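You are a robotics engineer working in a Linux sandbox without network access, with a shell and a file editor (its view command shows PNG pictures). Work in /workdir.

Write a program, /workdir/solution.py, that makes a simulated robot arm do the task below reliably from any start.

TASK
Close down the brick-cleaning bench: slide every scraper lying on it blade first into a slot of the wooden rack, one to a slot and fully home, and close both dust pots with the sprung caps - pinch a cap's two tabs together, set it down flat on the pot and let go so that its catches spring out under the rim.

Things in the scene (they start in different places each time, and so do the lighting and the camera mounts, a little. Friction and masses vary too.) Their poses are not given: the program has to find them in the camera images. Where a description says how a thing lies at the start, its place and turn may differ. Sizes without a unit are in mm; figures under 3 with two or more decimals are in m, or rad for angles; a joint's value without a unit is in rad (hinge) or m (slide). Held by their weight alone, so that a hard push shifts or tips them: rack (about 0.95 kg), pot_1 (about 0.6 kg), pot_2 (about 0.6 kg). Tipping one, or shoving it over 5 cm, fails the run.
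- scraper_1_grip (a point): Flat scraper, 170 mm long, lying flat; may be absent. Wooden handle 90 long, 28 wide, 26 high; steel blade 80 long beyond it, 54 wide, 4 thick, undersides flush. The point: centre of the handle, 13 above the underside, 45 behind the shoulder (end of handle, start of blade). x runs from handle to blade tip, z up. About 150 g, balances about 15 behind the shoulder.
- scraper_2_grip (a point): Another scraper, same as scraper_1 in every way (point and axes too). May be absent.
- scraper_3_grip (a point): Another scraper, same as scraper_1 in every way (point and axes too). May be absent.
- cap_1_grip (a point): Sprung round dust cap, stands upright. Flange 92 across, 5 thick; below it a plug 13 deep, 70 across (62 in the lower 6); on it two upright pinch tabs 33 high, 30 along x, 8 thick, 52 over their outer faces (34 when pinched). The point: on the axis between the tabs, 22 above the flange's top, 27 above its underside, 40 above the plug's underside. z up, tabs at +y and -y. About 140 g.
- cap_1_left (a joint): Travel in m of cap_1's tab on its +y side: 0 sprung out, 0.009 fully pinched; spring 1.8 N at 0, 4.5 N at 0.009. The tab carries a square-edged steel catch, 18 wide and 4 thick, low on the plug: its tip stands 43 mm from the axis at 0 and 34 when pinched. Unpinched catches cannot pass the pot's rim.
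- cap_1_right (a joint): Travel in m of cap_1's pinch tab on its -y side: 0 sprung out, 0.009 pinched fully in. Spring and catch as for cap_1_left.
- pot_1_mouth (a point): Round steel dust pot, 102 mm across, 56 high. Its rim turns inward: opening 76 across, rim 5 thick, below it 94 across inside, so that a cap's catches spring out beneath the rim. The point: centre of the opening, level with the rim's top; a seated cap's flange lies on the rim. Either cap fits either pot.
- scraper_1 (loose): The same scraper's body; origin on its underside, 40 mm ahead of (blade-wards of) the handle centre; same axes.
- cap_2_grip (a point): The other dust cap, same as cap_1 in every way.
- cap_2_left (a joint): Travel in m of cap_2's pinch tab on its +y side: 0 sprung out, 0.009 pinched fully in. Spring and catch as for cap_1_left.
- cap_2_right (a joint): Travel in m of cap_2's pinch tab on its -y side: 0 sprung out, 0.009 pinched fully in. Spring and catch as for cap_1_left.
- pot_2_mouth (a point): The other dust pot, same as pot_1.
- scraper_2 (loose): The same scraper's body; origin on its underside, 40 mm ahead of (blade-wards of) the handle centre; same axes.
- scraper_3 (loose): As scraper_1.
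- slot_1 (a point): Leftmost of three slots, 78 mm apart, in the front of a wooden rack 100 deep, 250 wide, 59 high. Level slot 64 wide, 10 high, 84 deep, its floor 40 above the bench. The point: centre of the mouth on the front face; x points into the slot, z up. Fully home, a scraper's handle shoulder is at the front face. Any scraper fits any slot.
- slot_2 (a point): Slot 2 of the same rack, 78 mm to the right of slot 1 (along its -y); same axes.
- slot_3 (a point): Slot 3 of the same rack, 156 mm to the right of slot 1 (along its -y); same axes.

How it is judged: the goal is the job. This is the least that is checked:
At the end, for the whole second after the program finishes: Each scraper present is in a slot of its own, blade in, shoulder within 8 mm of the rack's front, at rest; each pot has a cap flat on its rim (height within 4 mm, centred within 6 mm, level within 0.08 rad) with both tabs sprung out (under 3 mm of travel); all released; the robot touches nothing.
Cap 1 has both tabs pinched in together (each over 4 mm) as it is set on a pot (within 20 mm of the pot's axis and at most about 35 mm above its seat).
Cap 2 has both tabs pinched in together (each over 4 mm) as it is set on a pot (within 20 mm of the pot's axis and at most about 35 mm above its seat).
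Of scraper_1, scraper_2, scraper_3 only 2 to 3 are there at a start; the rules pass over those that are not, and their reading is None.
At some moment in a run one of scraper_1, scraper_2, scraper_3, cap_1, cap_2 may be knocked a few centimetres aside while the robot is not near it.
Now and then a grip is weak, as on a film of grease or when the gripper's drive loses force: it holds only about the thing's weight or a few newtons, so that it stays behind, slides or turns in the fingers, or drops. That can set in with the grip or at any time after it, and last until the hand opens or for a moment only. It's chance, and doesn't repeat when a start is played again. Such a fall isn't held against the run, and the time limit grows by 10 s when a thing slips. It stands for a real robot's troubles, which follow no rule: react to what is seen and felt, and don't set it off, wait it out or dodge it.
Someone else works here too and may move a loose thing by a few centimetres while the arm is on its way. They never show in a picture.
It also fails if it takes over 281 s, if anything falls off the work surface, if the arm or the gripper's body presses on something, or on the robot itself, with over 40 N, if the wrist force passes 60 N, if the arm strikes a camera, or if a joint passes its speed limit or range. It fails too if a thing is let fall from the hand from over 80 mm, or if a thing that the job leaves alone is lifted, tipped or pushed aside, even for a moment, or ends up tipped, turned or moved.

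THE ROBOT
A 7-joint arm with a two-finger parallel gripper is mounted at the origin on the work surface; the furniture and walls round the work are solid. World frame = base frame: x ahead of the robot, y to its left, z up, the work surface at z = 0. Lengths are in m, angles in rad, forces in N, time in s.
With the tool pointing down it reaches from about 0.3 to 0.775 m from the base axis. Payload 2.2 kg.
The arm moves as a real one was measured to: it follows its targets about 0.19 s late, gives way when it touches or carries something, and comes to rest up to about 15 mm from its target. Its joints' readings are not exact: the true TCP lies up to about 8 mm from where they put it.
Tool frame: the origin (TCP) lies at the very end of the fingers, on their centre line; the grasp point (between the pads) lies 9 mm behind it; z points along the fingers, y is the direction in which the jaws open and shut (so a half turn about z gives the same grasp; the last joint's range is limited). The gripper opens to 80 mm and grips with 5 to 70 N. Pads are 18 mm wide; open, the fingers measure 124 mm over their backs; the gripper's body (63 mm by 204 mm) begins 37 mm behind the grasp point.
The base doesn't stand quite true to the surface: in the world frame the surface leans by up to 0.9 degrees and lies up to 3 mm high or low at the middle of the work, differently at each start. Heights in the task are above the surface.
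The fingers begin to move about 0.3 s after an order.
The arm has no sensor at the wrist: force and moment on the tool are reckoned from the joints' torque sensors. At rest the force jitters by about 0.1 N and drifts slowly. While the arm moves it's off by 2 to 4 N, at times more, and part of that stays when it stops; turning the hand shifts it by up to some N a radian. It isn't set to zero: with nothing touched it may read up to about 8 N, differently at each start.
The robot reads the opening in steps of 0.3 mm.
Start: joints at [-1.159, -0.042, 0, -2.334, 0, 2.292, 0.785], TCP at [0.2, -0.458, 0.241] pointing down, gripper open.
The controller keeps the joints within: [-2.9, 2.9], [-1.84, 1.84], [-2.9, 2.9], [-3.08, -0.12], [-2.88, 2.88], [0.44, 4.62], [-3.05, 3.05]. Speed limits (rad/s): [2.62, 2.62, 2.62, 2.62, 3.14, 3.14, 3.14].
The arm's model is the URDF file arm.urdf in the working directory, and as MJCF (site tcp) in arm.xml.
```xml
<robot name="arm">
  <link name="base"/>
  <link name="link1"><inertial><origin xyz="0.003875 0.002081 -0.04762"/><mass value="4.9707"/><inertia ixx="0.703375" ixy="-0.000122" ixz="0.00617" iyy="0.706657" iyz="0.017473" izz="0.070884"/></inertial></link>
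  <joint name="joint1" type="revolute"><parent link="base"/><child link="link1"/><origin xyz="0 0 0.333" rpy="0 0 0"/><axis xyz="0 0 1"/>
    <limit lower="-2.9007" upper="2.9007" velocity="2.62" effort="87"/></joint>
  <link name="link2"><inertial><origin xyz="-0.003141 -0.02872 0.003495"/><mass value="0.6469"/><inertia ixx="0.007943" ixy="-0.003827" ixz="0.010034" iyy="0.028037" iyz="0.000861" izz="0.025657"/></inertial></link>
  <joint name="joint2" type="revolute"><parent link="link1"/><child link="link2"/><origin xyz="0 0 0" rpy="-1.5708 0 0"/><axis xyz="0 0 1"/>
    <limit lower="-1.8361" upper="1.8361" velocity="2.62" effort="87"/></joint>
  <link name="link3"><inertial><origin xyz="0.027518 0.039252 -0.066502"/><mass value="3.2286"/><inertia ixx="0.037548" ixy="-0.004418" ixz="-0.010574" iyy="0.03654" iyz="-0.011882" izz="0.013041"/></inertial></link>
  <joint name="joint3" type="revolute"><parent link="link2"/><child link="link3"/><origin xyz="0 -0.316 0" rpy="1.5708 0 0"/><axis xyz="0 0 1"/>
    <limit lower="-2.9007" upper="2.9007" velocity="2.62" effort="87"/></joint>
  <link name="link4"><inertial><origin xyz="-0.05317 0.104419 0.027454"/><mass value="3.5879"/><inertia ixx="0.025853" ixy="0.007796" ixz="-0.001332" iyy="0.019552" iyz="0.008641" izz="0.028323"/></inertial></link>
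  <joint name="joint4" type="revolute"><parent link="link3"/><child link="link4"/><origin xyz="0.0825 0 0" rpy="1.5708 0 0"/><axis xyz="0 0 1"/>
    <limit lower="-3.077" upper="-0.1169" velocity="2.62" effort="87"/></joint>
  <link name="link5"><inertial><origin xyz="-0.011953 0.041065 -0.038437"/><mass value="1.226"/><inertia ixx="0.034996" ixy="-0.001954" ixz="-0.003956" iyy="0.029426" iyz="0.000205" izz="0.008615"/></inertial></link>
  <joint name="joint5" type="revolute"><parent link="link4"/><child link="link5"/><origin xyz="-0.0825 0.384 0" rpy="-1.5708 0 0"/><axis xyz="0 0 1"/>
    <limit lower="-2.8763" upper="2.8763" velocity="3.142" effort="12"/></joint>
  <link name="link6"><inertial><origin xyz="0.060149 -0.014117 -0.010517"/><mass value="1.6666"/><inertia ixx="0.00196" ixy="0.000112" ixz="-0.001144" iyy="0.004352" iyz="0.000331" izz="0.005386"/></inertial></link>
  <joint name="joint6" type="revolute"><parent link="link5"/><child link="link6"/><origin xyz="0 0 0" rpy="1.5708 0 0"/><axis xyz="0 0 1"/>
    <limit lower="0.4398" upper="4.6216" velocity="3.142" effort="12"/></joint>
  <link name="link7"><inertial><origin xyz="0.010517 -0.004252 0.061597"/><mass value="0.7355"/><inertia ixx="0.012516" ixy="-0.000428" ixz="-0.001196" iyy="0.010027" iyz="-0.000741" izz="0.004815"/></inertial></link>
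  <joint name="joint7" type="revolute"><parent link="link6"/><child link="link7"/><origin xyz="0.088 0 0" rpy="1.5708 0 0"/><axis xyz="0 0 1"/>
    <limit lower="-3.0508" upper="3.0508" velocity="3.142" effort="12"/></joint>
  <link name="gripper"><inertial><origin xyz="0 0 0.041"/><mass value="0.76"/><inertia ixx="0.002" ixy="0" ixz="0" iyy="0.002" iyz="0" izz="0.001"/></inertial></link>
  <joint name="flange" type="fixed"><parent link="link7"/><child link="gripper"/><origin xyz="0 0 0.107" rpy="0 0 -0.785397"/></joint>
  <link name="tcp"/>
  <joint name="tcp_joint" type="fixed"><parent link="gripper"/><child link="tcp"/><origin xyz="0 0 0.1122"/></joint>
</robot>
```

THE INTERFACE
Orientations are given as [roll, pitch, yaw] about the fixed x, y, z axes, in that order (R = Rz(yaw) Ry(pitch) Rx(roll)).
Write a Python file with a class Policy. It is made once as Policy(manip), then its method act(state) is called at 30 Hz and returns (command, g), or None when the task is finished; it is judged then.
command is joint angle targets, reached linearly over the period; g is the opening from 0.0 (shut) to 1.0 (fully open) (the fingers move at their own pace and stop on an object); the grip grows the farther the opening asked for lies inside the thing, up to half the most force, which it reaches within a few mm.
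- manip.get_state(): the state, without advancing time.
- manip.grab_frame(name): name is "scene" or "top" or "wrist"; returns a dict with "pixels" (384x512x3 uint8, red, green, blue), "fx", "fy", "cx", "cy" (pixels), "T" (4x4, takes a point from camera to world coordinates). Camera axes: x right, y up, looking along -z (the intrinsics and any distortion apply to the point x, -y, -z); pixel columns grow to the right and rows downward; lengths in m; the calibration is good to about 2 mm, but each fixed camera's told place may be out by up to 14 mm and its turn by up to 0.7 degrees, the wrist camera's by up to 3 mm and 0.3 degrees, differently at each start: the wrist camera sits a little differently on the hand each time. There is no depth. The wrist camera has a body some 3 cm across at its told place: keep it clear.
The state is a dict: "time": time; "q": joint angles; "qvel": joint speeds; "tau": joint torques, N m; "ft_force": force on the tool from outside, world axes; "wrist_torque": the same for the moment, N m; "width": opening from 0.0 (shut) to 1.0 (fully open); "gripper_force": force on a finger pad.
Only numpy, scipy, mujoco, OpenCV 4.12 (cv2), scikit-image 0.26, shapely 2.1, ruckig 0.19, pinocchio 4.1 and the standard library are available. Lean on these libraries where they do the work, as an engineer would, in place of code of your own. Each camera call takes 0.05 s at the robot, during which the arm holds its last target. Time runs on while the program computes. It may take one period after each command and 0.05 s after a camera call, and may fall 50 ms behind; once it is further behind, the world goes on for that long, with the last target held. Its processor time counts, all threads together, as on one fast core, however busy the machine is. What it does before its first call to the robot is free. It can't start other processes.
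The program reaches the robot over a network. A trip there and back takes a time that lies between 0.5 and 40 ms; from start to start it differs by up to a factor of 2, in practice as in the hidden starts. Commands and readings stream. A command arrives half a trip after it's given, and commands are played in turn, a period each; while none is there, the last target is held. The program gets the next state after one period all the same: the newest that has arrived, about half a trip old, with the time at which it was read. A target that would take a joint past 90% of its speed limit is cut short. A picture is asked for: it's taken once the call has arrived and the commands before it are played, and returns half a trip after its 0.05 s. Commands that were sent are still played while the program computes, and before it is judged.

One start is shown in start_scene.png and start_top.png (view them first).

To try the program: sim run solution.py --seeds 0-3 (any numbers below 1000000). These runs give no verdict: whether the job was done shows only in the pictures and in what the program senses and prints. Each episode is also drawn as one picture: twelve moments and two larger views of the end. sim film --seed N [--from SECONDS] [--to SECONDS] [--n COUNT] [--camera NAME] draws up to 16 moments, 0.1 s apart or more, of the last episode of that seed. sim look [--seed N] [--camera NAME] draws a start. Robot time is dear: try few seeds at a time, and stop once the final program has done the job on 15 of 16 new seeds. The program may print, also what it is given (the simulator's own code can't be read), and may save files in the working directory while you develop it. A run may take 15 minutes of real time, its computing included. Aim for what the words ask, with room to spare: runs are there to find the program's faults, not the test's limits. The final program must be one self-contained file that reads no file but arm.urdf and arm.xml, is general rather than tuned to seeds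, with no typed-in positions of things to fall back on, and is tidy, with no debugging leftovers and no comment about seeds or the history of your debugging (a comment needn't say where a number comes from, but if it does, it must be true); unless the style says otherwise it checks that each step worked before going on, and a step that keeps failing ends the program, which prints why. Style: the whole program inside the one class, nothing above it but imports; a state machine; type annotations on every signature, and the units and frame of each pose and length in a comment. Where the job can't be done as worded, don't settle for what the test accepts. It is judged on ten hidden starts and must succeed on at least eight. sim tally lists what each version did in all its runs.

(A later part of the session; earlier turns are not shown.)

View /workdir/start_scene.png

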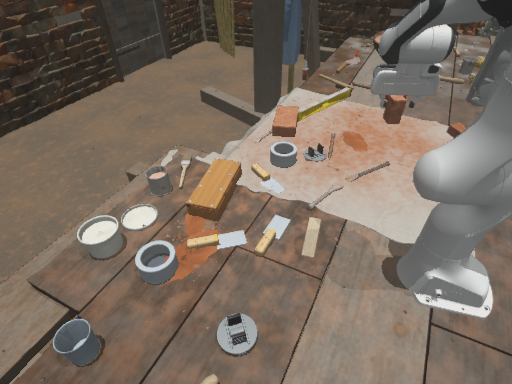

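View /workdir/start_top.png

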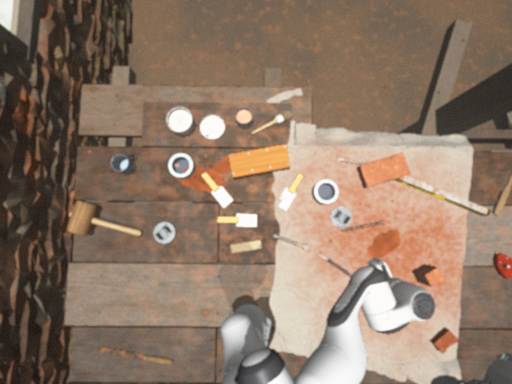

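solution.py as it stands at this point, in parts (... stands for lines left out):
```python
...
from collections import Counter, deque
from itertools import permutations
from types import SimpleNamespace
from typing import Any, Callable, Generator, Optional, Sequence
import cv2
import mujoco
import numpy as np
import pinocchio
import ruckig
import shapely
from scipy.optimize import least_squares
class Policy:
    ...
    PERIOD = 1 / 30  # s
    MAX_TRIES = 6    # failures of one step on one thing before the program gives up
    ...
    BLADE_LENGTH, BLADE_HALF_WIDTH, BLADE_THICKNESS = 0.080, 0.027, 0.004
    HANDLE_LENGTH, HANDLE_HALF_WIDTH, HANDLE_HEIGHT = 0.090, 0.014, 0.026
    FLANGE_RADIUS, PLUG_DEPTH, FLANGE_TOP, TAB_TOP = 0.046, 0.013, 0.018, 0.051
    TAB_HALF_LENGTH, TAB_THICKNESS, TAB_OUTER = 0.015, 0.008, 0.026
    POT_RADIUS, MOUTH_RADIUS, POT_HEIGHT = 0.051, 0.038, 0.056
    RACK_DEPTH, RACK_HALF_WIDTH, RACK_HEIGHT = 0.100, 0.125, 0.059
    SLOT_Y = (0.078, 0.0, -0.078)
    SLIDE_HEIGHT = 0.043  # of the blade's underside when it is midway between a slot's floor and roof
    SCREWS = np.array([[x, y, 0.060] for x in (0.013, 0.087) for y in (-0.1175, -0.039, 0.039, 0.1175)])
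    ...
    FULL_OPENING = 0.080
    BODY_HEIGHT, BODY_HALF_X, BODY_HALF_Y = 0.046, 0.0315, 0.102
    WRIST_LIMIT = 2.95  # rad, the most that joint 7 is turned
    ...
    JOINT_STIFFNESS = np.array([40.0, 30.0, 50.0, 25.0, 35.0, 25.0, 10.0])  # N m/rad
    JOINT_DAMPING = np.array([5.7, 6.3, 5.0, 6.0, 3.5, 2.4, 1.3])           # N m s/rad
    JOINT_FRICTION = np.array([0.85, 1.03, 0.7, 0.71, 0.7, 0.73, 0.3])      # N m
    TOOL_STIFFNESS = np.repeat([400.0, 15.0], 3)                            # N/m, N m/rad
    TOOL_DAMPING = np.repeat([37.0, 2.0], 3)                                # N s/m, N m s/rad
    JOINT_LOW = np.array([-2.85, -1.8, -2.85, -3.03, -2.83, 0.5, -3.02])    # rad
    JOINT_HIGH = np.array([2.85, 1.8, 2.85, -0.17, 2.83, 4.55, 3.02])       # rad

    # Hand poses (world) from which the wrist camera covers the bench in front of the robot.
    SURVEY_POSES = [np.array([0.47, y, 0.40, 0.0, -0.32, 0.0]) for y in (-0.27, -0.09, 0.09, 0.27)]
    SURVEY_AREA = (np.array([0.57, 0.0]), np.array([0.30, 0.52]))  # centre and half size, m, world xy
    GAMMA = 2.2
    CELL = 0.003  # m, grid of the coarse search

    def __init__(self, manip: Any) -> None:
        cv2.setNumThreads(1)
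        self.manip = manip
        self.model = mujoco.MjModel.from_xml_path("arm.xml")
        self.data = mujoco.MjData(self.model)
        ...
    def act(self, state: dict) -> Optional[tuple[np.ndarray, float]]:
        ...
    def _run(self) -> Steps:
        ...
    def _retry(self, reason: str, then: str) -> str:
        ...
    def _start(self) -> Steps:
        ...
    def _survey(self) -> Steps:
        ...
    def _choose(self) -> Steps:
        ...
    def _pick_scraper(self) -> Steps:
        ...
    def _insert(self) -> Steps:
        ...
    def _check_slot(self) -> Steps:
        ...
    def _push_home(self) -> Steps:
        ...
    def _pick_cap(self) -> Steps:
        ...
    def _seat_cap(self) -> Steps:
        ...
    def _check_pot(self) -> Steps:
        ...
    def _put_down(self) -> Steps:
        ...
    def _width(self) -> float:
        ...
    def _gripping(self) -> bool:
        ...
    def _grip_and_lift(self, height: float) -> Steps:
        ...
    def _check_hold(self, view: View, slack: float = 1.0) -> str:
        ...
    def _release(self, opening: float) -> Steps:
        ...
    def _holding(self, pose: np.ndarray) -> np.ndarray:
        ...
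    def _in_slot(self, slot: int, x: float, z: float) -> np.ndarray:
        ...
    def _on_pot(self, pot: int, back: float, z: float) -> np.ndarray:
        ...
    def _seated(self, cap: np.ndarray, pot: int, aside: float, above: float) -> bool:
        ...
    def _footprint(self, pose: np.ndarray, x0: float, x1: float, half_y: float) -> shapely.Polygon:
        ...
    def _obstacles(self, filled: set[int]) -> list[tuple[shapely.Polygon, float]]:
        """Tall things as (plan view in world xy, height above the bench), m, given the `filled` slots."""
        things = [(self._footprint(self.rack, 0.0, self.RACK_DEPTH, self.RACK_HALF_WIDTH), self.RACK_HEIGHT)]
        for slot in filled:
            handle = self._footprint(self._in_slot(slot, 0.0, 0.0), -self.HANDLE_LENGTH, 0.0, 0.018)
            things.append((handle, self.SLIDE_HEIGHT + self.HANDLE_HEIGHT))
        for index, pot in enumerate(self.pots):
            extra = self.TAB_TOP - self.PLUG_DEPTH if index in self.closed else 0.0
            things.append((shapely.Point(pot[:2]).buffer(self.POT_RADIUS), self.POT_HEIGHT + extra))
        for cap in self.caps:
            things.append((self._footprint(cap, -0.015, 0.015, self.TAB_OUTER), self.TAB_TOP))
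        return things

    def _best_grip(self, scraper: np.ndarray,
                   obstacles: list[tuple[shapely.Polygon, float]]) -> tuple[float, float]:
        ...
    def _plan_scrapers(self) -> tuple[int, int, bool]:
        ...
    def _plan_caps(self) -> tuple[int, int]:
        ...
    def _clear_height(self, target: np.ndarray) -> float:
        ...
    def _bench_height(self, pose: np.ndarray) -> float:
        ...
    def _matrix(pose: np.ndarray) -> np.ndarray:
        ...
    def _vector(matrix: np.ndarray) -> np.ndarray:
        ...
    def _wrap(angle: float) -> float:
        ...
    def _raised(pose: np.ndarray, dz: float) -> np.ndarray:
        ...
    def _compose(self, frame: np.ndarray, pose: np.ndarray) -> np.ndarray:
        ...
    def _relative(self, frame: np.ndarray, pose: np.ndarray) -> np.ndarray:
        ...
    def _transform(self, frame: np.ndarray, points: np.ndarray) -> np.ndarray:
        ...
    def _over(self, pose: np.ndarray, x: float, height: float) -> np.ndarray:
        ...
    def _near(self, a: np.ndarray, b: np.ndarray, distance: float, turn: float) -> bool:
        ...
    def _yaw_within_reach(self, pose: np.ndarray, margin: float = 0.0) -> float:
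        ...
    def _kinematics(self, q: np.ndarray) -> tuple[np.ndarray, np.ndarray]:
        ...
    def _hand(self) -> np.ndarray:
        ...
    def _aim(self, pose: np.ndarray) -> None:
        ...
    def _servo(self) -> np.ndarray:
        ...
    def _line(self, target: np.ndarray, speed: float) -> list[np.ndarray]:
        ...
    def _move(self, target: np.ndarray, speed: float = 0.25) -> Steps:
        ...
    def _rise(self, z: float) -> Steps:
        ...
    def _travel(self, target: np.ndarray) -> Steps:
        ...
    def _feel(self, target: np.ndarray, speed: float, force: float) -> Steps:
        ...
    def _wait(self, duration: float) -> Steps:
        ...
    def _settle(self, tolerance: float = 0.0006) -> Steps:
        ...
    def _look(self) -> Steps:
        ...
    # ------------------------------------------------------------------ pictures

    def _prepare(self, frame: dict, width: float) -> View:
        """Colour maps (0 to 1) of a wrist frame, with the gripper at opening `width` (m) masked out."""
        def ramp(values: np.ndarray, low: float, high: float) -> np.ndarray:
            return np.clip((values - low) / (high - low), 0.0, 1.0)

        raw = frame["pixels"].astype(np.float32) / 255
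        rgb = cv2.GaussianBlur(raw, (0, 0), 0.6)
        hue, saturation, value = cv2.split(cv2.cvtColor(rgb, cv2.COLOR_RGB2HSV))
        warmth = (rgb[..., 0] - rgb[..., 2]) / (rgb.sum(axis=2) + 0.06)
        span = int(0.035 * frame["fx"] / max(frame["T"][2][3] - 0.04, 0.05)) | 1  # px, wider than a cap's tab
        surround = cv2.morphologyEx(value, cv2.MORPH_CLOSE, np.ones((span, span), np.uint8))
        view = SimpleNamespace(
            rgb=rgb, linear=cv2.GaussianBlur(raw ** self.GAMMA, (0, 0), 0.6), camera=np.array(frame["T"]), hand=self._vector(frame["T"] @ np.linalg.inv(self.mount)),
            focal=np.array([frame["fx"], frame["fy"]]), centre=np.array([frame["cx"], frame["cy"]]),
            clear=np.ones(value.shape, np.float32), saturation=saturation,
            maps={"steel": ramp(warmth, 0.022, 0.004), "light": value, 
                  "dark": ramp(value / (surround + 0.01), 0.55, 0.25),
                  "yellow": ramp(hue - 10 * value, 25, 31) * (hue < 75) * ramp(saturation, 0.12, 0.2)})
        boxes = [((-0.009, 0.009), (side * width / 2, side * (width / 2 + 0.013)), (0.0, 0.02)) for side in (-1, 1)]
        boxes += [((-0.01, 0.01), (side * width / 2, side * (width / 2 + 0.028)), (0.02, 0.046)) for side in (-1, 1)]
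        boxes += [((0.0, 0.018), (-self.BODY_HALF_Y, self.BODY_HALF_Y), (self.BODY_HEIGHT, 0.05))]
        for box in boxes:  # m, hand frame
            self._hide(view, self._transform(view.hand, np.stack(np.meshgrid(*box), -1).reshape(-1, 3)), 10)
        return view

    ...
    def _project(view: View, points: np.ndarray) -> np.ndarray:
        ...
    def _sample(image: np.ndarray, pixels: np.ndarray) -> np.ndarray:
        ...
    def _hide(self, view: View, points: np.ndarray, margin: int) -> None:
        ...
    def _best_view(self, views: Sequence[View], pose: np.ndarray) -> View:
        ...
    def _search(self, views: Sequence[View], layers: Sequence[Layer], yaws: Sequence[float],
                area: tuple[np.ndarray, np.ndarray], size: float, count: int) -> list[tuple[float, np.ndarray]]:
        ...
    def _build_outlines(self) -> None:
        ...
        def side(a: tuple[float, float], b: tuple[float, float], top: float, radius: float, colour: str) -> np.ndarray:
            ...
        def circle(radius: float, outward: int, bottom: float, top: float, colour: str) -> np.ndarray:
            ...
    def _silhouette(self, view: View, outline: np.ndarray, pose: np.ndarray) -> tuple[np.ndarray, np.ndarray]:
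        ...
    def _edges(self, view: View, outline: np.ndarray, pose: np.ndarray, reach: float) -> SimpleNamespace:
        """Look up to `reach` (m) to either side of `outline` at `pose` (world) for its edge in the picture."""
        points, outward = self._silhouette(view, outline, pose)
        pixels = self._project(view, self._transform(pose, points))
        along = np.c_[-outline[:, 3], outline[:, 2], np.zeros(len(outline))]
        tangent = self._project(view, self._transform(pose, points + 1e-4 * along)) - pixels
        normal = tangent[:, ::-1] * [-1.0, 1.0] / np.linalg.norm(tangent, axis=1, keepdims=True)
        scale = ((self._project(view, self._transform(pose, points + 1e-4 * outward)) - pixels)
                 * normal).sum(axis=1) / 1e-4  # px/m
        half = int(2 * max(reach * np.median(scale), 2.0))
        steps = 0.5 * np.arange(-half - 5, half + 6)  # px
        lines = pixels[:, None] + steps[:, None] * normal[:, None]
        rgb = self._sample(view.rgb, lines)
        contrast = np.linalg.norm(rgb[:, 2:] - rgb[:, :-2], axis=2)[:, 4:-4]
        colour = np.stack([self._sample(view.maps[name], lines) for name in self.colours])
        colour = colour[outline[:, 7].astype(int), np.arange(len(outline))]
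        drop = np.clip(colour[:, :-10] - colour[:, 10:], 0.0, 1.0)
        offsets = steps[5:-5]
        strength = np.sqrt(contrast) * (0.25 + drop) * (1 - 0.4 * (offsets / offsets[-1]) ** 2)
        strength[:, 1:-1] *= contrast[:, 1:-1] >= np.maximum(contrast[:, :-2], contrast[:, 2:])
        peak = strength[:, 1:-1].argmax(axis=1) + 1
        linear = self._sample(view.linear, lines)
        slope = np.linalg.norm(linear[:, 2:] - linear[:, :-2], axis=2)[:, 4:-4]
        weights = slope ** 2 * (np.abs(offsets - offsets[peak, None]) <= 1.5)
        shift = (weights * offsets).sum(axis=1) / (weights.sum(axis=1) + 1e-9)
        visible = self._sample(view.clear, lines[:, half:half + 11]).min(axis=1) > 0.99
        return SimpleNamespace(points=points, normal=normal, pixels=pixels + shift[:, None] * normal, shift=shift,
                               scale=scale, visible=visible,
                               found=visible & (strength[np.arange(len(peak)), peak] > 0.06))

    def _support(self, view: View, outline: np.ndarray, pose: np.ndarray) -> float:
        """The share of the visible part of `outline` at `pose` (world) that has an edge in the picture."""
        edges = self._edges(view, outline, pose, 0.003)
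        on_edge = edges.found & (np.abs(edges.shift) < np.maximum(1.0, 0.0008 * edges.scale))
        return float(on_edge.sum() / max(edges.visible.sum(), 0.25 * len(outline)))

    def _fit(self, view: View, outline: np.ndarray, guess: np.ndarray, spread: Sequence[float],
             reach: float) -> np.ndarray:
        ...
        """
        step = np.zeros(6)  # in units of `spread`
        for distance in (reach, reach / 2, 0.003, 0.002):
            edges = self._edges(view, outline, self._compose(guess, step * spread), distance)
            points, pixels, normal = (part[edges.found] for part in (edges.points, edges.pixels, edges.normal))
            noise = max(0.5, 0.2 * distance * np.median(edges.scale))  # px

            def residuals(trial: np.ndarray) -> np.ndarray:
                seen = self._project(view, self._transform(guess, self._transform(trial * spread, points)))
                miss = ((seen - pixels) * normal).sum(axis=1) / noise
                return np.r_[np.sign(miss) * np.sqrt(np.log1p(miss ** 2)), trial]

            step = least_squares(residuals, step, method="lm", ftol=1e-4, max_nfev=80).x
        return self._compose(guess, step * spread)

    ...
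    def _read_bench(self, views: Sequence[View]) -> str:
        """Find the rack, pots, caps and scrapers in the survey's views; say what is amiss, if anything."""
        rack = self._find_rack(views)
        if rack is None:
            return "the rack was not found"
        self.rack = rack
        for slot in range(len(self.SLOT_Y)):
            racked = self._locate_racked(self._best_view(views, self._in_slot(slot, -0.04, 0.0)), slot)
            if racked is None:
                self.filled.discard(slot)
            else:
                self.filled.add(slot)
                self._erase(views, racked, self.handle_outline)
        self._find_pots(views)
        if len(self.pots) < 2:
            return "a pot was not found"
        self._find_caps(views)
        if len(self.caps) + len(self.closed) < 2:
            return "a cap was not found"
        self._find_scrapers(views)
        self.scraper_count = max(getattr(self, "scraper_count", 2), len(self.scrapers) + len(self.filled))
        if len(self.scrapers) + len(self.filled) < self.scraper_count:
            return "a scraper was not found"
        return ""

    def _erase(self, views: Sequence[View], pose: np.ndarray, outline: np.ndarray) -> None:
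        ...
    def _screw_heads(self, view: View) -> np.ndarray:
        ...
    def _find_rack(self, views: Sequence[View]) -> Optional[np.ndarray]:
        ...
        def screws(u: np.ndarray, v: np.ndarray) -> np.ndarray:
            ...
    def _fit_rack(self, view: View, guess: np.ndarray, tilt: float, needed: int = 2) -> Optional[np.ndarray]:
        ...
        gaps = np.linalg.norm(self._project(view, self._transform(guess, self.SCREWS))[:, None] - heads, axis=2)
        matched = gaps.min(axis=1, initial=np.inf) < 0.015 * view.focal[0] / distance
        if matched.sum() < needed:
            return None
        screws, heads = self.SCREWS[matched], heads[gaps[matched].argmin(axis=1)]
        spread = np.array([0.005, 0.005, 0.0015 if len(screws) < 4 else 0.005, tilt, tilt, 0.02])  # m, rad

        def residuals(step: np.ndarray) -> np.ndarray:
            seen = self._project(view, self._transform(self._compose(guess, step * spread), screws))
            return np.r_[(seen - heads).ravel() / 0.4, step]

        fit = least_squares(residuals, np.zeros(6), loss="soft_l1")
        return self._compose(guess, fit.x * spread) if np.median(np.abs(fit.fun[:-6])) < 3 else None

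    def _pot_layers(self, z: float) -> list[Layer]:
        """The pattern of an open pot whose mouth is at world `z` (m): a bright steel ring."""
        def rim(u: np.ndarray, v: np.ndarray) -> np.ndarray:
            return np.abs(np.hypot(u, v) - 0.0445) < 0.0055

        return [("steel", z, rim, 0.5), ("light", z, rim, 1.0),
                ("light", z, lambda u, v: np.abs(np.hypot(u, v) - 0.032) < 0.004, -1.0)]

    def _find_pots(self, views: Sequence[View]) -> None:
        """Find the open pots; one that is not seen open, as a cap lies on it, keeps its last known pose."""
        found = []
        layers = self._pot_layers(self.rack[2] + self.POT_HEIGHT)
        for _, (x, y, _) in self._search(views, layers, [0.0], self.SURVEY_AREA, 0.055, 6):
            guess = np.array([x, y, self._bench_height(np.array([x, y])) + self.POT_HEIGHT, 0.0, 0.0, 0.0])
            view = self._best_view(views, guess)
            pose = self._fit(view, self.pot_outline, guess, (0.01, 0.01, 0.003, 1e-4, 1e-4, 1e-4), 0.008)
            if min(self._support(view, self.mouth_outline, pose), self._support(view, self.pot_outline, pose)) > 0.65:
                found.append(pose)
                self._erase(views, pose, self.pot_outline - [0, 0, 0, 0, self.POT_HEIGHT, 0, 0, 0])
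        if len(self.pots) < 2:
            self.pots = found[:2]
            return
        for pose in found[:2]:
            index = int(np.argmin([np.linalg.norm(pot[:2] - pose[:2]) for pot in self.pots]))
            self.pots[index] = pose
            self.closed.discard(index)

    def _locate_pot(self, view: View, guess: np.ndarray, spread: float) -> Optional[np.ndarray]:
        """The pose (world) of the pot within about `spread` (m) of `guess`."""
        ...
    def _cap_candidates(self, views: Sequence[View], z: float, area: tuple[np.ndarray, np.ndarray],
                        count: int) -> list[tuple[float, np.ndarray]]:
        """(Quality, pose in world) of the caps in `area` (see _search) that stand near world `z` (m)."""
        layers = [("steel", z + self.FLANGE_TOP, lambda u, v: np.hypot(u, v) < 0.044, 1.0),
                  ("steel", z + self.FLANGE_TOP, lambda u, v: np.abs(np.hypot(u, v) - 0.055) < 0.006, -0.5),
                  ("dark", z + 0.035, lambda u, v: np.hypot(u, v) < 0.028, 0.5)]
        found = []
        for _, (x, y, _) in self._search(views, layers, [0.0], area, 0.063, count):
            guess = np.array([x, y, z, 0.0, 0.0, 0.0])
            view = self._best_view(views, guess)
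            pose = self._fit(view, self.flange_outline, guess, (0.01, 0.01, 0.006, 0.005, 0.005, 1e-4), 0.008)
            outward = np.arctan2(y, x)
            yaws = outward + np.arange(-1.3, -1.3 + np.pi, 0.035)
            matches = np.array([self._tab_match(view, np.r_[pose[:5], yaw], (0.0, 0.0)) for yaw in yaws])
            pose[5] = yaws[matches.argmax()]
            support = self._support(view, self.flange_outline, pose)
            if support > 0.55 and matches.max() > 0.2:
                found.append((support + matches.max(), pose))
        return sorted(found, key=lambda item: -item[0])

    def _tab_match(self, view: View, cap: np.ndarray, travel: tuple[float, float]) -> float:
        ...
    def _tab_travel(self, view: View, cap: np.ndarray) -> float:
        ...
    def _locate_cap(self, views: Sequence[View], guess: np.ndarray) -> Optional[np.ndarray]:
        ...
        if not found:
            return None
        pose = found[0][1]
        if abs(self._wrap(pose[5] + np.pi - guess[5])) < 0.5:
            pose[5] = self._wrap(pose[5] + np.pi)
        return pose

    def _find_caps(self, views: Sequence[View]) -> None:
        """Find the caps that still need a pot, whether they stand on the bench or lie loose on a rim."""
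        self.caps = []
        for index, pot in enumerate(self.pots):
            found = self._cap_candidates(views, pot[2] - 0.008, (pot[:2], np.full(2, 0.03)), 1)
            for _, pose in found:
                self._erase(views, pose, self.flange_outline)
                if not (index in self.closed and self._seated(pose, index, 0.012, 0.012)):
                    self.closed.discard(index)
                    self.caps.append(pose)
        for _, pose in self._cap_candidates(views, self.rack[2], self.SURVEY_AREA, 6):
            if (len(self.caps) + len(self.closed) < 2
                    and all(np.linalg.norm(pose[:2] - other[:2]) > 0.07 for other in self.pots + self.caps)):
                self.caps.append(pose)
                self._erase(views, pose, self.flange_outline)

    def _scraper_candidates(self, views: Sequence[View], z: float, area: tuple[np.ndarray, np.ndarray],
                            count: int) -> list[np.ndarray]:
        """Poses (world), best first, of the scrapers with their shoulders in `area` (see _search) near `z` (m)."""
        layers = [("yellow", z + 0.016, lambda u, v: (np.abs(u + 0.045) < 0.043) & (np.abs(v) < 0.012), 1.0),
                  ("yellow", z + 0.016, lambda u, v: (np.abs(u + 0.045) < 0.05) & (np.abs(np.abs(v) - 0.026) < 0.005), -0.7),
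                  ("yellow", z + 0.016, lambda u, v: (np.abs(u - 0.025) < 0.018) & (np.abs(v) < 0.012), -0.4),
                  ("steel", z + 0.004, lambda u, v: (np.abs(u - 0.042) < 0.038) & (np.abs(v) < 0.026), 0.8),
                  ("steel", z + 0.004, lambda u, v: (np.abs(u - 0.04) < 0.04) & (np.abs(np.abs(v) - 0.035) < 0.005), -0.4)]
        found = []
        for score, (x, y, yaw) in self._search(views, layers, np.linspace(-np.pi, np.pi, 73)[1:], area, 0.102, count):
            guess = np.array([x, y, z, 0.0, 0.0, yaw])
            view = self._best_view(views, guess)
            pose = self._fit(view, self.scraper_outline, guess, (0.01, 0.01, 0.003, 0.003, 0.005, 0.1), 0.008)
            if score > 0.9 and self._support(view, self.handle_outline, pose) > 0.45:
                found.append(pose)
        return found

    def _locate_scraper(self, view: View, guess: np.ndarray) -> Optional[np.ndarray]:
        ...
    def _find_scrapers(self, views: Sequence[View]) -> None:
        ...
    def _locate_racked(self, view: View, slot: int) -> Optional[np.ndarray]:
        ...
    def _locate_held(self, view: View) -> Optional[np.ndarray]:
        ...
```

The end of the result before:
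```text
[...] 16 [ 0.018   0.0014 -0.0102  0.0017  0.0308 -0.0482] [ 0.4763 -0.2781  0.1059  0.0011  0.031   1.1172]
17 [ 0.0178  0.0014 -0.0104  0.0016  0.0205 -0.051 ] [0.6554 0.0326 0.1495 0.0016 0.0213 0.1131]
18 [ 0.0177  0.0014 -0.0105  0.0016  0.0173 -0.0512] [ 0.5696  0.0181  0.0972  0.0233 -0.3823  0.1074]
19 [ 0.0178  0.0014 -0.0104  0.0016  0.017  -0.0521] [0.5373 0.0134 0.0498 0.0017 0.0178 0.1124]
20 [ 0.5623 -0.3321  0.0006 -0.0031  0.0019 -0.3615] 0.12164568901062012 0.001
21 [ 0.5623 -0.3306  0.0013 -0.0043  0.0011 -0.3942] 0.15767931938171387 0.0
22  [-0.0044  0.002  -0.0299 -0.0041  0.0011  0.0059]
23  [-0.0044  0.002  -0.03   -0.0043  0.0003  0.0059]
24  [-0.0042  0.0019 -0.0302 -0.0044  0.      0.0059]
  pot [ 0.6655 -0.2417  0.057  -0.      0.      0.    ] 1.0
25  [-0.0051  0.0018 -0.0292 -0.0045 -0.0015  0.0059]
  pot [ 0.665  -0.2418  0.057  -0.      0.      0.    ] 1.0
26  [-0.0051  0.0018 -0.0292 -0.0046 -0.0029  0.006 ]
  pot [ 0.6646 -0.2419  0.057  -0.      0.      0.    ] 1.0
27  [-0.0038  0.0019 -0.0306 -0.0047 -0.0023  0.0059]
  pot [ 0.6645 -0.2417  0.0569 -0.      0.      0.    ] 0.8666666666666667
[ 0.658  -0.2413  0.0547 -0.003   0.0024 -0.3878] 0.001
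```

```bash
cd /workdir; cat > dev/ed.py <<'EOF'
s=open('/workdir/solution.py').read()
def rep(a,b,n=1):
    global s
    assert s.count(a)==n,(a,s.count(a)); s=s.replace(a,b); open('/workdir/solution.py','w').write(s)
EOF
python - <<'EOF'
exec(open('dev/ed.py').read())
rep('''        raw = frame["pixels"].astype(np.float32) / 255
        rgb = cv2.GaussianBlur(raw, (0, 0), 0.6)
''','''        rgb = cv2.GaussianBlur(frame["pixels"].astype(np.float32) / 255, (0, 0), 0.6)
''')
rep(" linear=cv2.GaussianBlur(raw ** self.GAMMA, (0, 0), 0.6),","")
rep("    GAMMA = 2.2\n","")
rep('''        linear = self._sample(view.linear, lines)
        slope = np.linalg.norm(linear[:, 2:] - linear[:, :-2], axis=2)[:, 4:-4]
        weights = slope ** 2 * (np.abs(offsets - offsets[peak, None]) <= 1.5)
''','''        weights = contrast ** 2 * (np.abs(offsets - offsets[peak, None]) <= 1.0)
''')
rep("np.maximum(1.0, 0.0008","np.maximum(1.4, 0.0008")
rep('''# px

            def residuals''','''# px
            weight = 20 / max(len(points), 20)  # neighbouring points share their errors

            def residuals''')
rep("np.sqrt(np.log1p(miss ** 2))","np.sqrt(weight * np.log1p(miss ** 2))")
rep('''        self._find_pots(views)
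''','''        covered = self._find_pots(views)
''')
rep("self._find_caps(views)","self._find_caps(views, covered)")
rep('''views: Sequence[View]) -> None:
        """Find the open pots; one that is not seen open, as a cap lies on it, keeps its last known pose."""''','''views: Sequence[View]) -> set[int]:
        """Find the open pots; return those not seen open, which keep their last known pose."""''')
rep('''            self.pots = found[:2]
            return
''','''            self.pots = found[:2]
            return set()
        covered = set(range(len(self.pots)))
''')
rep('''            self.pots[index] = pose
            self.closed.discard(index)
''','''            self.pots[index] = pose
            covered.discard(index)
        self.closed &= covered
        return covered
''')
rep("def _find_caps(self, views: Sequence[View])","def _find_caps(self, views: Sequence[View], covered: set[int])")
rep("or lie loose on a rim.","or lie on a `covered` pot.")
rep('''        for index, pot in enumerate(self.pots):
            found =''','''        for index in covered:
            pot = self.pots[index]
            found =''')
EOF
cat >> dev/off.py <<'EOF'
EOF
sed -e 's/^            if support > 0.55 and matches/            print("   cap",round(_,2),pose[:3],round(support,2),matches.max().round(2))\n&/' -e 's/^            if score > 0.9 and/            print("   scr",round(score,2),pose[:3],round(self._support(view, self.handle_outline, pose),2),round(self._support(view, self.blade_outline, pose),2))\n&/' -e 's/^            if min(self._support(view, self.mouth/            print("   pot",round(_,2),pose[:3],round(self._support(view, self.mouth_outline, pose),2),round(self._support(view, self.pot_outline, pose),2))\n&/' solution.py > /tmp/solution.py; sed "s#\['dev','.'\]#['dev','/tmp']#" dev/off.py > /tmp/off.py; python /tmp/off.py
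```

```text
   pot 0.0 [0.6309 0.2795 0.057 ] 1.0 1.0
   pot 0.0 [ 0.6637 -0.2449  0.054 ] 1.0 1.0
   pot 0.0 [0.6691 0.523  0.0498] 0.26 0.27
   pot 0.0 [0.4966 0.3777 0.0539] 0.36 0.23
   pot 0.0 [ 0.318  -0.426   0.0636] 0.0 0.0
   pot 0.0 [0.4614 0.3824 0.0554] 0.36 0.24
   cap 0.0 [ 0.4791  0.3901 -0.0038] 1.0 0.77
   cap 0.0 [0.5362 0.1897 0.002 ] 0.38 0.0
   cap 0.0 [ 0.4742  0.3562 -0.0037] 0.14 0.28
   cap 0.0 [ 0.5067 -0.2494  0.004 ] 0.17 0.0
   cap 0.0 [ 0.5446 -0.0681 -0.0022] 0.39 0.0
   cap 0.0 [ 0.496   0.4162 -0.0003] 0.18 0.31
data/close_20898271.pkl a cap was not found 1.04 [ 0.6378  0.0255  0.0006 -0.0065  0.0113  0.1861] 2 1 0 set() [58.6, 51.3, -2.8]
   pot 0.0 [ 0.6576 -0.2538  0.0534] 1.0 1.0
   pot 0.0 [0.5804 0.2385 0.0601] 1.0 1.0
   pot 0.0 [ 0.566  -0.3435  0.0565] 0.39 0.32
   pot 0.0 [ 0.6299 -0.2558  0.0585] 0.43 0.26
   pot 0.0 [0.4514 0.3195 0.0586] 0.39 0.28
   pot 0.0 [ 0.6363 -0.221   0.0572] 0.09 0.07
   cap 0.0 [0.4697 0.3622 0.0003] 1.0 0.74
   cap 0.0 [ 0.5702 -0.3616 -0.0037] 1.0 0.76
   cap 0.0 [0.4574 0.2423 0.0008] 0.47 0.0
   cap 0.0 [ 0.4711  0.3263 -0.0037] 0.27 0.52
   cap 0.0 [ 0.4263 -0.0273 -0.0042] 0.14 0.01
   cap 0.0 [ 0.4602 -0.296  -0.0019] 0.33 0.02
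   scr 1.7 [0.4562 0.2087 0.0036] 1.0 0.93
   scr 1.47 [0.4332 0.0134 0.0029] 0.62 0.95
   scr 1.25 [ 0.427  -0.2832 -0.0001] 0.8 1.0
   scr 1.47 [0.4332 0.0134 0.0029] 0.62 0.95
   scr 1.25 [ 0.427  -0.2832 -0.0001] 0.8 1.0
   scr 0.86 [ 0.4198 -0.0189  0.0035] 0.38 0.5
   scr 1.25 [ 0.427  -0.2832 -0.0001] 0.8 1.0
   scr 0.83 [0.3312 0.1079 0.0055] 0.86 0.02
   scr 0.76 [0.3265 0.0012 0.0024] 0.74 0.13
data/survey_20956723.pkl  2.52 [ 0.6271 -0.0026  0.0023  0.0009  0.0007 -0.1614] 2 2 3 set() [51.4, 57.5, -5.6, -2.5, 1.0, 0.4, -2.2]
   pot 0.0 [0.593  0.3316 0.0625] 0.91 0.87
   pot 0.0 [ 0.6424 -0.2601  0.0557] 1.0 1.0
   pot 0.0 [ 0.4678 -0.3704  0.0565] 0.3 0.29
   pot 0.0 [ 0.6221 -0.2379  0.0584] 0.16 0.21
   pot 0.0 [ 0.4937 -0.3815  0.0575] 0.38 0.25
   pot 0.0 [0.6725 0.5165 0.059 ] 0.22 0.28
   cap 0.0 [ 0.3446  0.2981 -0.0032] 1.0 0.78
   cap 0.0 [ 0.4754 -0.389  -0.0129] 1.0 0.77
   cap 0.0 [ 0.4745 -0.2144 -0.0088] 0.33 0.01
   cap 0.0 [ 0.4184 -0.0047 -0.006 ] 0.36 0.0
   cap 0.0 [ 0.4919 -0.3549  0.0059] 0.2 0.17
   cap 0.0 [0.3192 0.3114 0.0002] 0.17 0.21
   scr 1.19 [ 0.45   -0.0173  0.0034] 0.99 0.97
   scr 1.19 [ 0.442  -0.1964  0.002 ] 1.0 0.98
   scr 0.87 [0.3774 0.0168 0.0061] 0.38 0.82
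   scr 1.19 [ 0.442  -0.1964  0.002 ] 1.0 0.98
   scr 0.74 [ 0.4662 -0.2208  0.0039] 0.69 0.43
   scr 0.72 [ 0.4987 -0.2532  0.0046] 0.0 0.79
   scr 0.66 [0.6535 0.5163 0.0044] 0.01 0.36
   scr 0.55 [0.3144 0.0294 0.0065] 0.88 0.09
   scr 0.5 [0.6276 0.5176 0.0035] 0.0 0.31
data/survey_20957344.pkl  2.39 [ 0.6182  0.1196  0.004   0.0025 -0.     -0.106 ] 2 2 2 set() [57.9, 52.7, -7.6, -15.6, -0.2, -1.1]
   pot 0.0 [ 0.58   -0.2621  0.0564] 1.0 1.0
   pot 0.0 [0.657  0.2885 0.0625] 1.0 1.0
   pot 0.0 [ 0.4652 -0.3552  0.057 ] 0.37 0.31
   pot 0.0 [ 0.5704 -0.2374  0.0584] 0.17 0.16
   pot 0.0 [ 0.4935 -0.3463  0.0587] 0.29 0.21
   pot 0.0 [0.6701 0.5208 0.0582] 0.19 0.27
   cap 0.0 [ 0.487   0.5025 -0.0037] 1.0 0.75
   cap 0.0 [ 0.4722 -0.3693 -0.0078] 1.0 0.7
   cap 0.0 [0.4578 0.1328 0.0017] 0.26 0.0
   cap 0.0 [ 0.415  -0.1476  0.0008] 0.39 0.27
   cap 0.0 [ 0.4792 -0.3313  0.0036] 0.19 0.36
   cap 0.0 [ 0.4163 -0.0151 -0.0008] 0.29 0.11
   scr 1.45 [0.4893 0.1242 0.0037] 0.95 0.93
   scr 1.34 [ 0.3957 -0.1812 -0.0003] 0.86 0.7
   scr 1.26 [ 0.4439 -0.0308  0.0016] 1.0 1.0
   scr 1.34 [ 0.3957 -0.1812 -0.0003] 0.86 0.7
   scr 1.26 [ 0.4439 -0.0308  0.0016] 1.0 1.0
   scr 0.86 [ 0.4251 -0.1089  0.0018] 0.33 0.72
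   scr 1.26 [ 0.4439 -0.0308  0.0016] 1.0 1.0
   scr 0.73 [0.3711 0.0076 0.0028] 0.2 0.82
   scr 0.73 [ 0.4156 -0.016   0.0024] 0.77 0.47
data/survey_20958561.pkl  2.81 [ 0.6183  0.0688  0.0036  0.0035 -0.0013  0.0401] 2 2 3 set() [54.0, 58.1, -8.6, -9.6, 0.0, -2.8, -1.5]
   pot 0.0 [0.6448 0.3175 0.0573] 1.0 1.0
   pot 0.0 [ 0.6686 -0.2481  0.0567] 1.0 1.0
   pot 0.0 [ 0.4598 -0.3812  0.0625] 0.52 0.27
   pot 0.0 [ 0.6397 -0.2496  0.0593] 0.51 0.32
   pot 0.0 [0.4518 0.3598 0.0545] 0.43 0.39
   pot 0.0 [ 0.6665 -0.2191  0.0576] 0.11 0.11
   cap 0.0 [ 0.4568  0.378  -0.0043] 1.0 0.79
   cap 0.0 [ 0.4584 -0.3986 -0.0035] 1.0 0.72
   cap 0.0 [ 0.4201  0.1471 -0.0065] 0.39 0.09
   cap 0.0 [ 0.4502  0.0522 -0.0073] 0.32 0.0
   cap 0.0 [ 0.4693  0.3441 -0.0067] 0.23 0.37
   cap 0.0 [0.4584 0.4094 0.0034] 0.31 0.35
   scr 1.45 [0.445  0.0162 0.0018] 0.74 0.96
   scr 1.31 [0.4227 0.1856 0.0034] 0.65 1.0
   scr 1.24 [ 0.5465 -0.1067  0.0034] 0.98 0.67
   scr 1.31 [0.4227 0.1856 0.0034] 0.65 1.0
   scr 1.24 [ 0.5465 -0.1067  0.0034] 0.98 0.67
   scr 0.91 [ 0.5379 -0.145   0.0035] 0.59 0.39
   scr 1.24 [ 0.5465 -0.1067  0.0034] 0.98 0.67
   scr 0.91 [ 0.5379 -0.145   0.0035] 0.59 0.39
   scr 0.8 [ 0.5722 -0.0193  0.0006] 0.83 0.06
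data/survey_20958608.pkl  2.72 [ 0.627   0.0369  0.0017 -0.0057  0.0086  0.1624] 2 2 3 set() [57.7, 53.3, -5.0, -9.5, -1.5, 1.1, 0.1]
   pot 0.0 [0.5797 0.3922 0.0631] 1.0 1.0
   pot 0.0 [ 0.6548 -0.2798  0.0605] 1.0 1.0
   pot 0.0 [0.3528 0.3329 0.0642] 0.26 0.2
   pot 0.0 [ 0.6347 -0.2572  0.0623] 0.16 0.15
   pot 0.0 [0.3443 0.3024 0.0619] 0.19 0.18
   pot 0.0 [0.5726 0.3644 0.0602] 0.38 0.28
   cap 0.0 [0.3248 0.3831 0.0007] 1.0 0.83
   cap 0.0 [ 0.4596 -0.3259 -0.0004] 1.0 0.79
   cap 0.0 [0.4029 0.3008 0.0016] 0.32 0.01
   cap 0.0 [ 0.4438 -0.006  -0.0005] 0.3 0.01
   cap 0.0 [0.3083 0.413  0.0041] 0.18 0.4
   cap 0.0 [0.3228 0.349  0.004 ] 0.21 0.28
   scr 1.65 [0.4715 0.0146 0.0082] 1.0 0.95
   scr 1.36 [ 0.4953 -0.1274  0.0078] 0.8 0.78
   scr 1.3 [0.3871 0.2703 0.0079] 0.83 0.94
   scr 1.36 [ 0.4953 -0.1274  0.0078] 0.8 0.78
   scr 1.3 [0.3871 0.2703 0.0079] 0.83 0.94
   scr 0.91 [ 0.5245 -0.1487  0.005 ] 0.38 0.25
   scr 1.3 [0.3871 0.2703 0.0079] 0.83 0.94
   scr 0.8 [0.3962 0.3045 0.0067] 0.62 0.45
   scr 0.78 [0.408  0.3461 0.0077] 0.0 0.85
data/survey_20982177.pkl  2.6 [ 0.667  -0.0241  0.0059 -0.0022  0.0054 -0.0452] 2 2 3 set() [57.5, 54.0, -6.3, -8.1, 1.3, 0.7, 1.0]
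   pot 0.0 [0.6665 0.2594 0.0643] 1.0 1.0
   pot 0.0 [ 0.5322 -0.308   0.0577] 1.0 1.0
   pot 0.0 [ 0.3809 -0.2712  0.0608] 0.31 0.26
   pot 0.0 [0.5374 0.3452 0.0617] 0.52 0.45
   pot 0.0 [ 0.5398 -0.2781  0.0606] 0.11 0.13
   pot 0.0 [0.6673 0.5192 0.0622] 0.28 0.31
   cap 0.0 [0.5481 0.3644 0.004 ] 1.0 0.75
   cap 0.0 [ 0.3625 -0.2804 -0.0029] 1.0 0.83
   cap 0.0 [ 0.5227 -0.0033  0.002 ] 0.39 0.0
   cap 0.0 [0.5327 0.2176 0.0087] 0.43 0.0
   cap 0.0 [ 0.5614  0.3337 -0.0036] 0.27 0.23
   cap 0.0 [0.5474 0.396  0.0085] 0.27 0.29
   scr 1.63 [0.5479 0.1868 0.0093] 0.83 0.9
   scr 1.23 [0.4942 0.0151 0.0068] 0.98 0.94
   scr 0.96 [0.5379 0.2174 0.0075] 0.6 0.49
   scr 1.23 [0.4942 0.0151 0.0068] 0.98 0.94
   scr 0.72 [ 0.5237 -0.0022  0.008 ] 0.6 0.45
   scr 0.66 [0.651  0.5258 0.0061] 0.0 0.4
   scr 0.66 [0.651  0.5258 0.0061] 0.0 0.4
   scr 0.51 [0.6791 0.5149 0.0056] 0.02 0.32
   scr 0.49 [0.6156 0.5163 0.0068] 0.0 0.3
data/survey_20988569.pkl  4.87 [ 0.6207 -0.0118  0.006   0.0022  0.0007 -0.1026] 2 2 2 set() [57.8, 52.4, -8.4, -2.8, 2.9, 0.7]
   pot 0.0 [ 0.5973 -0.3211  0.0601] 1.0 1.0
   pot 0.0 [0.6506 0.297  0.0579] 0.94 0.95
   pot 0.0 [ 0.4676 -0.3865  0.0606] 0.4 0.31
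   pot 0.0 [0.5679 0.3248 0.056 ] 0.4 0.29
   pot 0.0 [ 0.6007 -0.289   0.0595] 0.1 0.1
   pot 0.0 [0.6681 0.5174 0.0543] 0.26 0.29
   cap 0.0 [ 0.4753 -0.4015 -0.0013] 1.0 0.75
   cap 0.0 [ 0.5387  0.3575 -0.0005] 1.0 0.74
   cap 0.0 [ 0.4559 -0.2238 -0.0012] 0.26 0.0
   cap 0.0 [ 0.4565 -0.0642  0.0023] 0.52 0.12
   cap 0.0 [ 0.4767 -0.3624  0.0037] 0.17 0.35
   cap 0.0 [0.6708 0.5215 0.0048] 0.4 0.08
   scr 1.49 [ 0.49   -0.0654  0.003 ] 1.0 0.93
   scr 1.23 [ 0.435  -0.263   0.0031] 1.0 0.98
   scr 0.94 [ 0.4638 -0.0645  0.0033] 0.77 0.55
   scr 1.23 [ 0.435  -0.263   0.0031] 1.0 0.98
   scr 0.78 [ 0.4796 -0.1984  0.0018] 0.05 0.86
   scr 0.76 [ 0.4554 -0.2334  0.0025] 0.6 0.44
   scr 0.67 [0.6467 0.5052 0.0022] 0.0 0.4
   scr 0.5 [0.6782 0.5078 0.0027] 0.07 0.45
   scr 0.5 [0.6162 0.5107 0.0028] 0.0 0.31
data/survey_21001278.pkl  3.63 [ 0.6521 -0.0473  0.0026 -0.0064  0.0038  0.1181] 2 2 2 set() [55.5, 57.6, -6.9, -0.7, -0.2, -1.6]
   pot 0.0 [ 0.6544 -0.2961  0.059 ] 1.0 1.0
   pot 0.0 [0.6774 0.2646 0.0569] 0.99 0.98
   pot 0.0 [ 0.5298 -0.3837  0.0596] 0.37 0.29
   pot 0.0 [ 0.6295 -0.2885  0.0587] 0.46 0.29
   pot 0.0 [ 0.6566 -0.2691  0.0592] 0.14 0.14
   pot 0.0 [0.6693 0.5161 0.0523] 0.23 0.3
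   cap 0.0 [ 0.3496  0.327  -0.0067] 1.0 0.73
   cap 0.0 [ 0.5283 -0.4058 -0.0043] 1.0 0.61
   cap 0.0 [ 0.508  -0.2845 -0.0042] 0.33 0.0
   cap 0.0 [ 0.4637  0.2447 -0.001 ] 0.51 0.0
   cap 0.0 [ 0.6742  0.5324 -0.0006] 0.52 0.02
   cap 0.0 [0.3748 0.3107 0.0029] 0.19 0.09
   scr 1.65 [0.4519 0.2126 0.0018] 1.0 0.93
   scr 1.55 [ 0.4751 -0.2744  0.0023] 1.0 0.95
   scr 0.95 [0.4584 0.2455 0.0026] 0.62 0.45
   scr 1.55 [ 0.4751 -0.2744  0.0023] 1.0 0.95
   scr 0.95 [ 0.5035 -0.2877  0.0023] 0.73 0.46
   scr 0.79 [ 0.3964 -0.2388 -0.0008] 0.83 0.06
   scr 0.67 [0.6515 0.5104 0.0022] 0.0 0.39
   scr 0.51 [0.6816 0.5035 0.0015] 0.06 0.46
   scr 0.5 [0.6174 0.5177 0.0013] 0.0 0.4
data/survey_21001420.pkl  3.47 [ 0.651   0.043   0.0011 -0.0077  0.0052  0.1184] 2 2 2 set() [55.2, 57.8, -6.7, -9.6, 1.3, -2.1]
   pot 0.0 [ 0.5732 -0.2177  0.053 ] 1.0 1.0
   pot 0.0 [0.6204 0.3074 0.0602] 1.0 1.0
   pot 0.0 [ 0.4697 -0.3551  0.056 ] 0.36 0.29
   pot 0.0 [0.4685 0.3584 0.0589] 0.31 0.24
   pot 0.0 [ 0.5621 -0.1892  0.0555] 0.1 0.13
   pot 0.0 [0.6675 0.5205 0.0575] 0.24 0.27
   cap 0.0 [ 0.483   0.3776 -0.0005] 1.0 0.7
   cap 0.0 [ 0.4767 -0.3693 -0.0082] 1.0 0.79
   cap 0.0 [0.4356 0.2539 0.0023] 0.28 0.02
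   cap 0.0 [0.451  0.0637 0.0022] 0.14 0.11
   cap 0.0 [ 0.4717 -0.1521 -0.0078] 0.19 0.03
   cap 0.0 [0.4808 0.3443 0.0016] 0.1 0.21
   scr 1.54 [0.4411 0.2218 0.0028] 1.0 0.93
   scr 1.34 [ 0.4316 -0.1608 -0.0013] 1.0 0.63
   scr 1.27 [0.4448 0.0196 0.0022] 1.0 0.97
   scr 1.34 [ 0.4316 -0.1608 -0.0013] 1.0 0.63
   scr 1.27 [0.4448 0.0196 0.0022] 1.0 0.97
   scr 0.91 [0.3309 0.0559 0.0047] 0.86 0.16
   scr 1.27 [0.4448 0.0196 0.0022] 1.0 0.97
   scr 0.91 [0.3309 0.0559 0.0047] 0.86 0.16
   scr 0.89 [ 0.31   -0.0348  0.0031] 0.9 0.28
data/survey_21005034.pkl  3.19 [ 0.5686  0.0244  0.0015  0.0025  0.004  -0.1332] 2 2 3 set() [52.2, 58.1, -8.9, -3.3, 0.2, -2.7, 0.3]
   pot 0.0 [ 0.5748 -0.3796  0.0589] 1.0 1.0
   pot 0.0 [0.6634 0.2008 0.0561] 1.0 1.0
   pot 0.0 [ 0.4794 -0.4535  0.0611] 0.26 0.23
   pot 0.0 [ 0.5705 -0.3552  0.0607] 0.23 0.2
   pot 0.0 [0.4496 0.3693 0.0524] 0.39 0.29
   pot 0.0 [0.6699 0.5175 0.05  ] 0.18 0.22
   cap 0.0 [ 0.4736 -0.4634 -0.0001] 1.0 0.77
   cap 0.0 [ 0.4593  0.3837 -0.011 ] 0.98 0.82
   cap 0.0 [0.4599 0.3405 0.0017] 0.31 0.47
   cap 0.0 [ 0.4844 -0.0326 -0.0034] 0.34 0.0
   cap 0.0 [ 0.4699  0.2386 -0.0064] 0.43 0.0
   cap 0.0 [ 0.672   0.5328 -0.0073] 0.43 0.04
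   scr 1.61 [0.4667 0.2049 0.0002] 1.0 0.93
   scr 1.55 [ 0.5145 -0.0163  0.0017] 1.0 0.98
   scr 1.02 [0.4706 0.2315 0.0012] 0.77 0.58
   scr 1.55 [ 0.5145 -0.0163  0.0017] 1.0 0.98
   scr 1.02 [ 0.49   -0.0286  0.0033] 0.78 0.5
   scr 0.84 [ 0.5965  0.0253 -0.0008] 1.0 0.08
   scr 0.72 [ 0.3452 -0.0077  0.0024] 0.79 0.1
   scr 0.71 [0.3365 0.1029 0.0044] 0.8 0.03
   scr 0.66 [0.6512 0.5083 0.0024] 0.17 0.34
data/survey_21015642.pkl  3.3 [ 0.652  -0.07    0.0016 -0.0126 -0.0002 -0.1851] 2 2 2 set() [53.3, 57.9, -7.4, -7.0, 1.6, 0.5]
```

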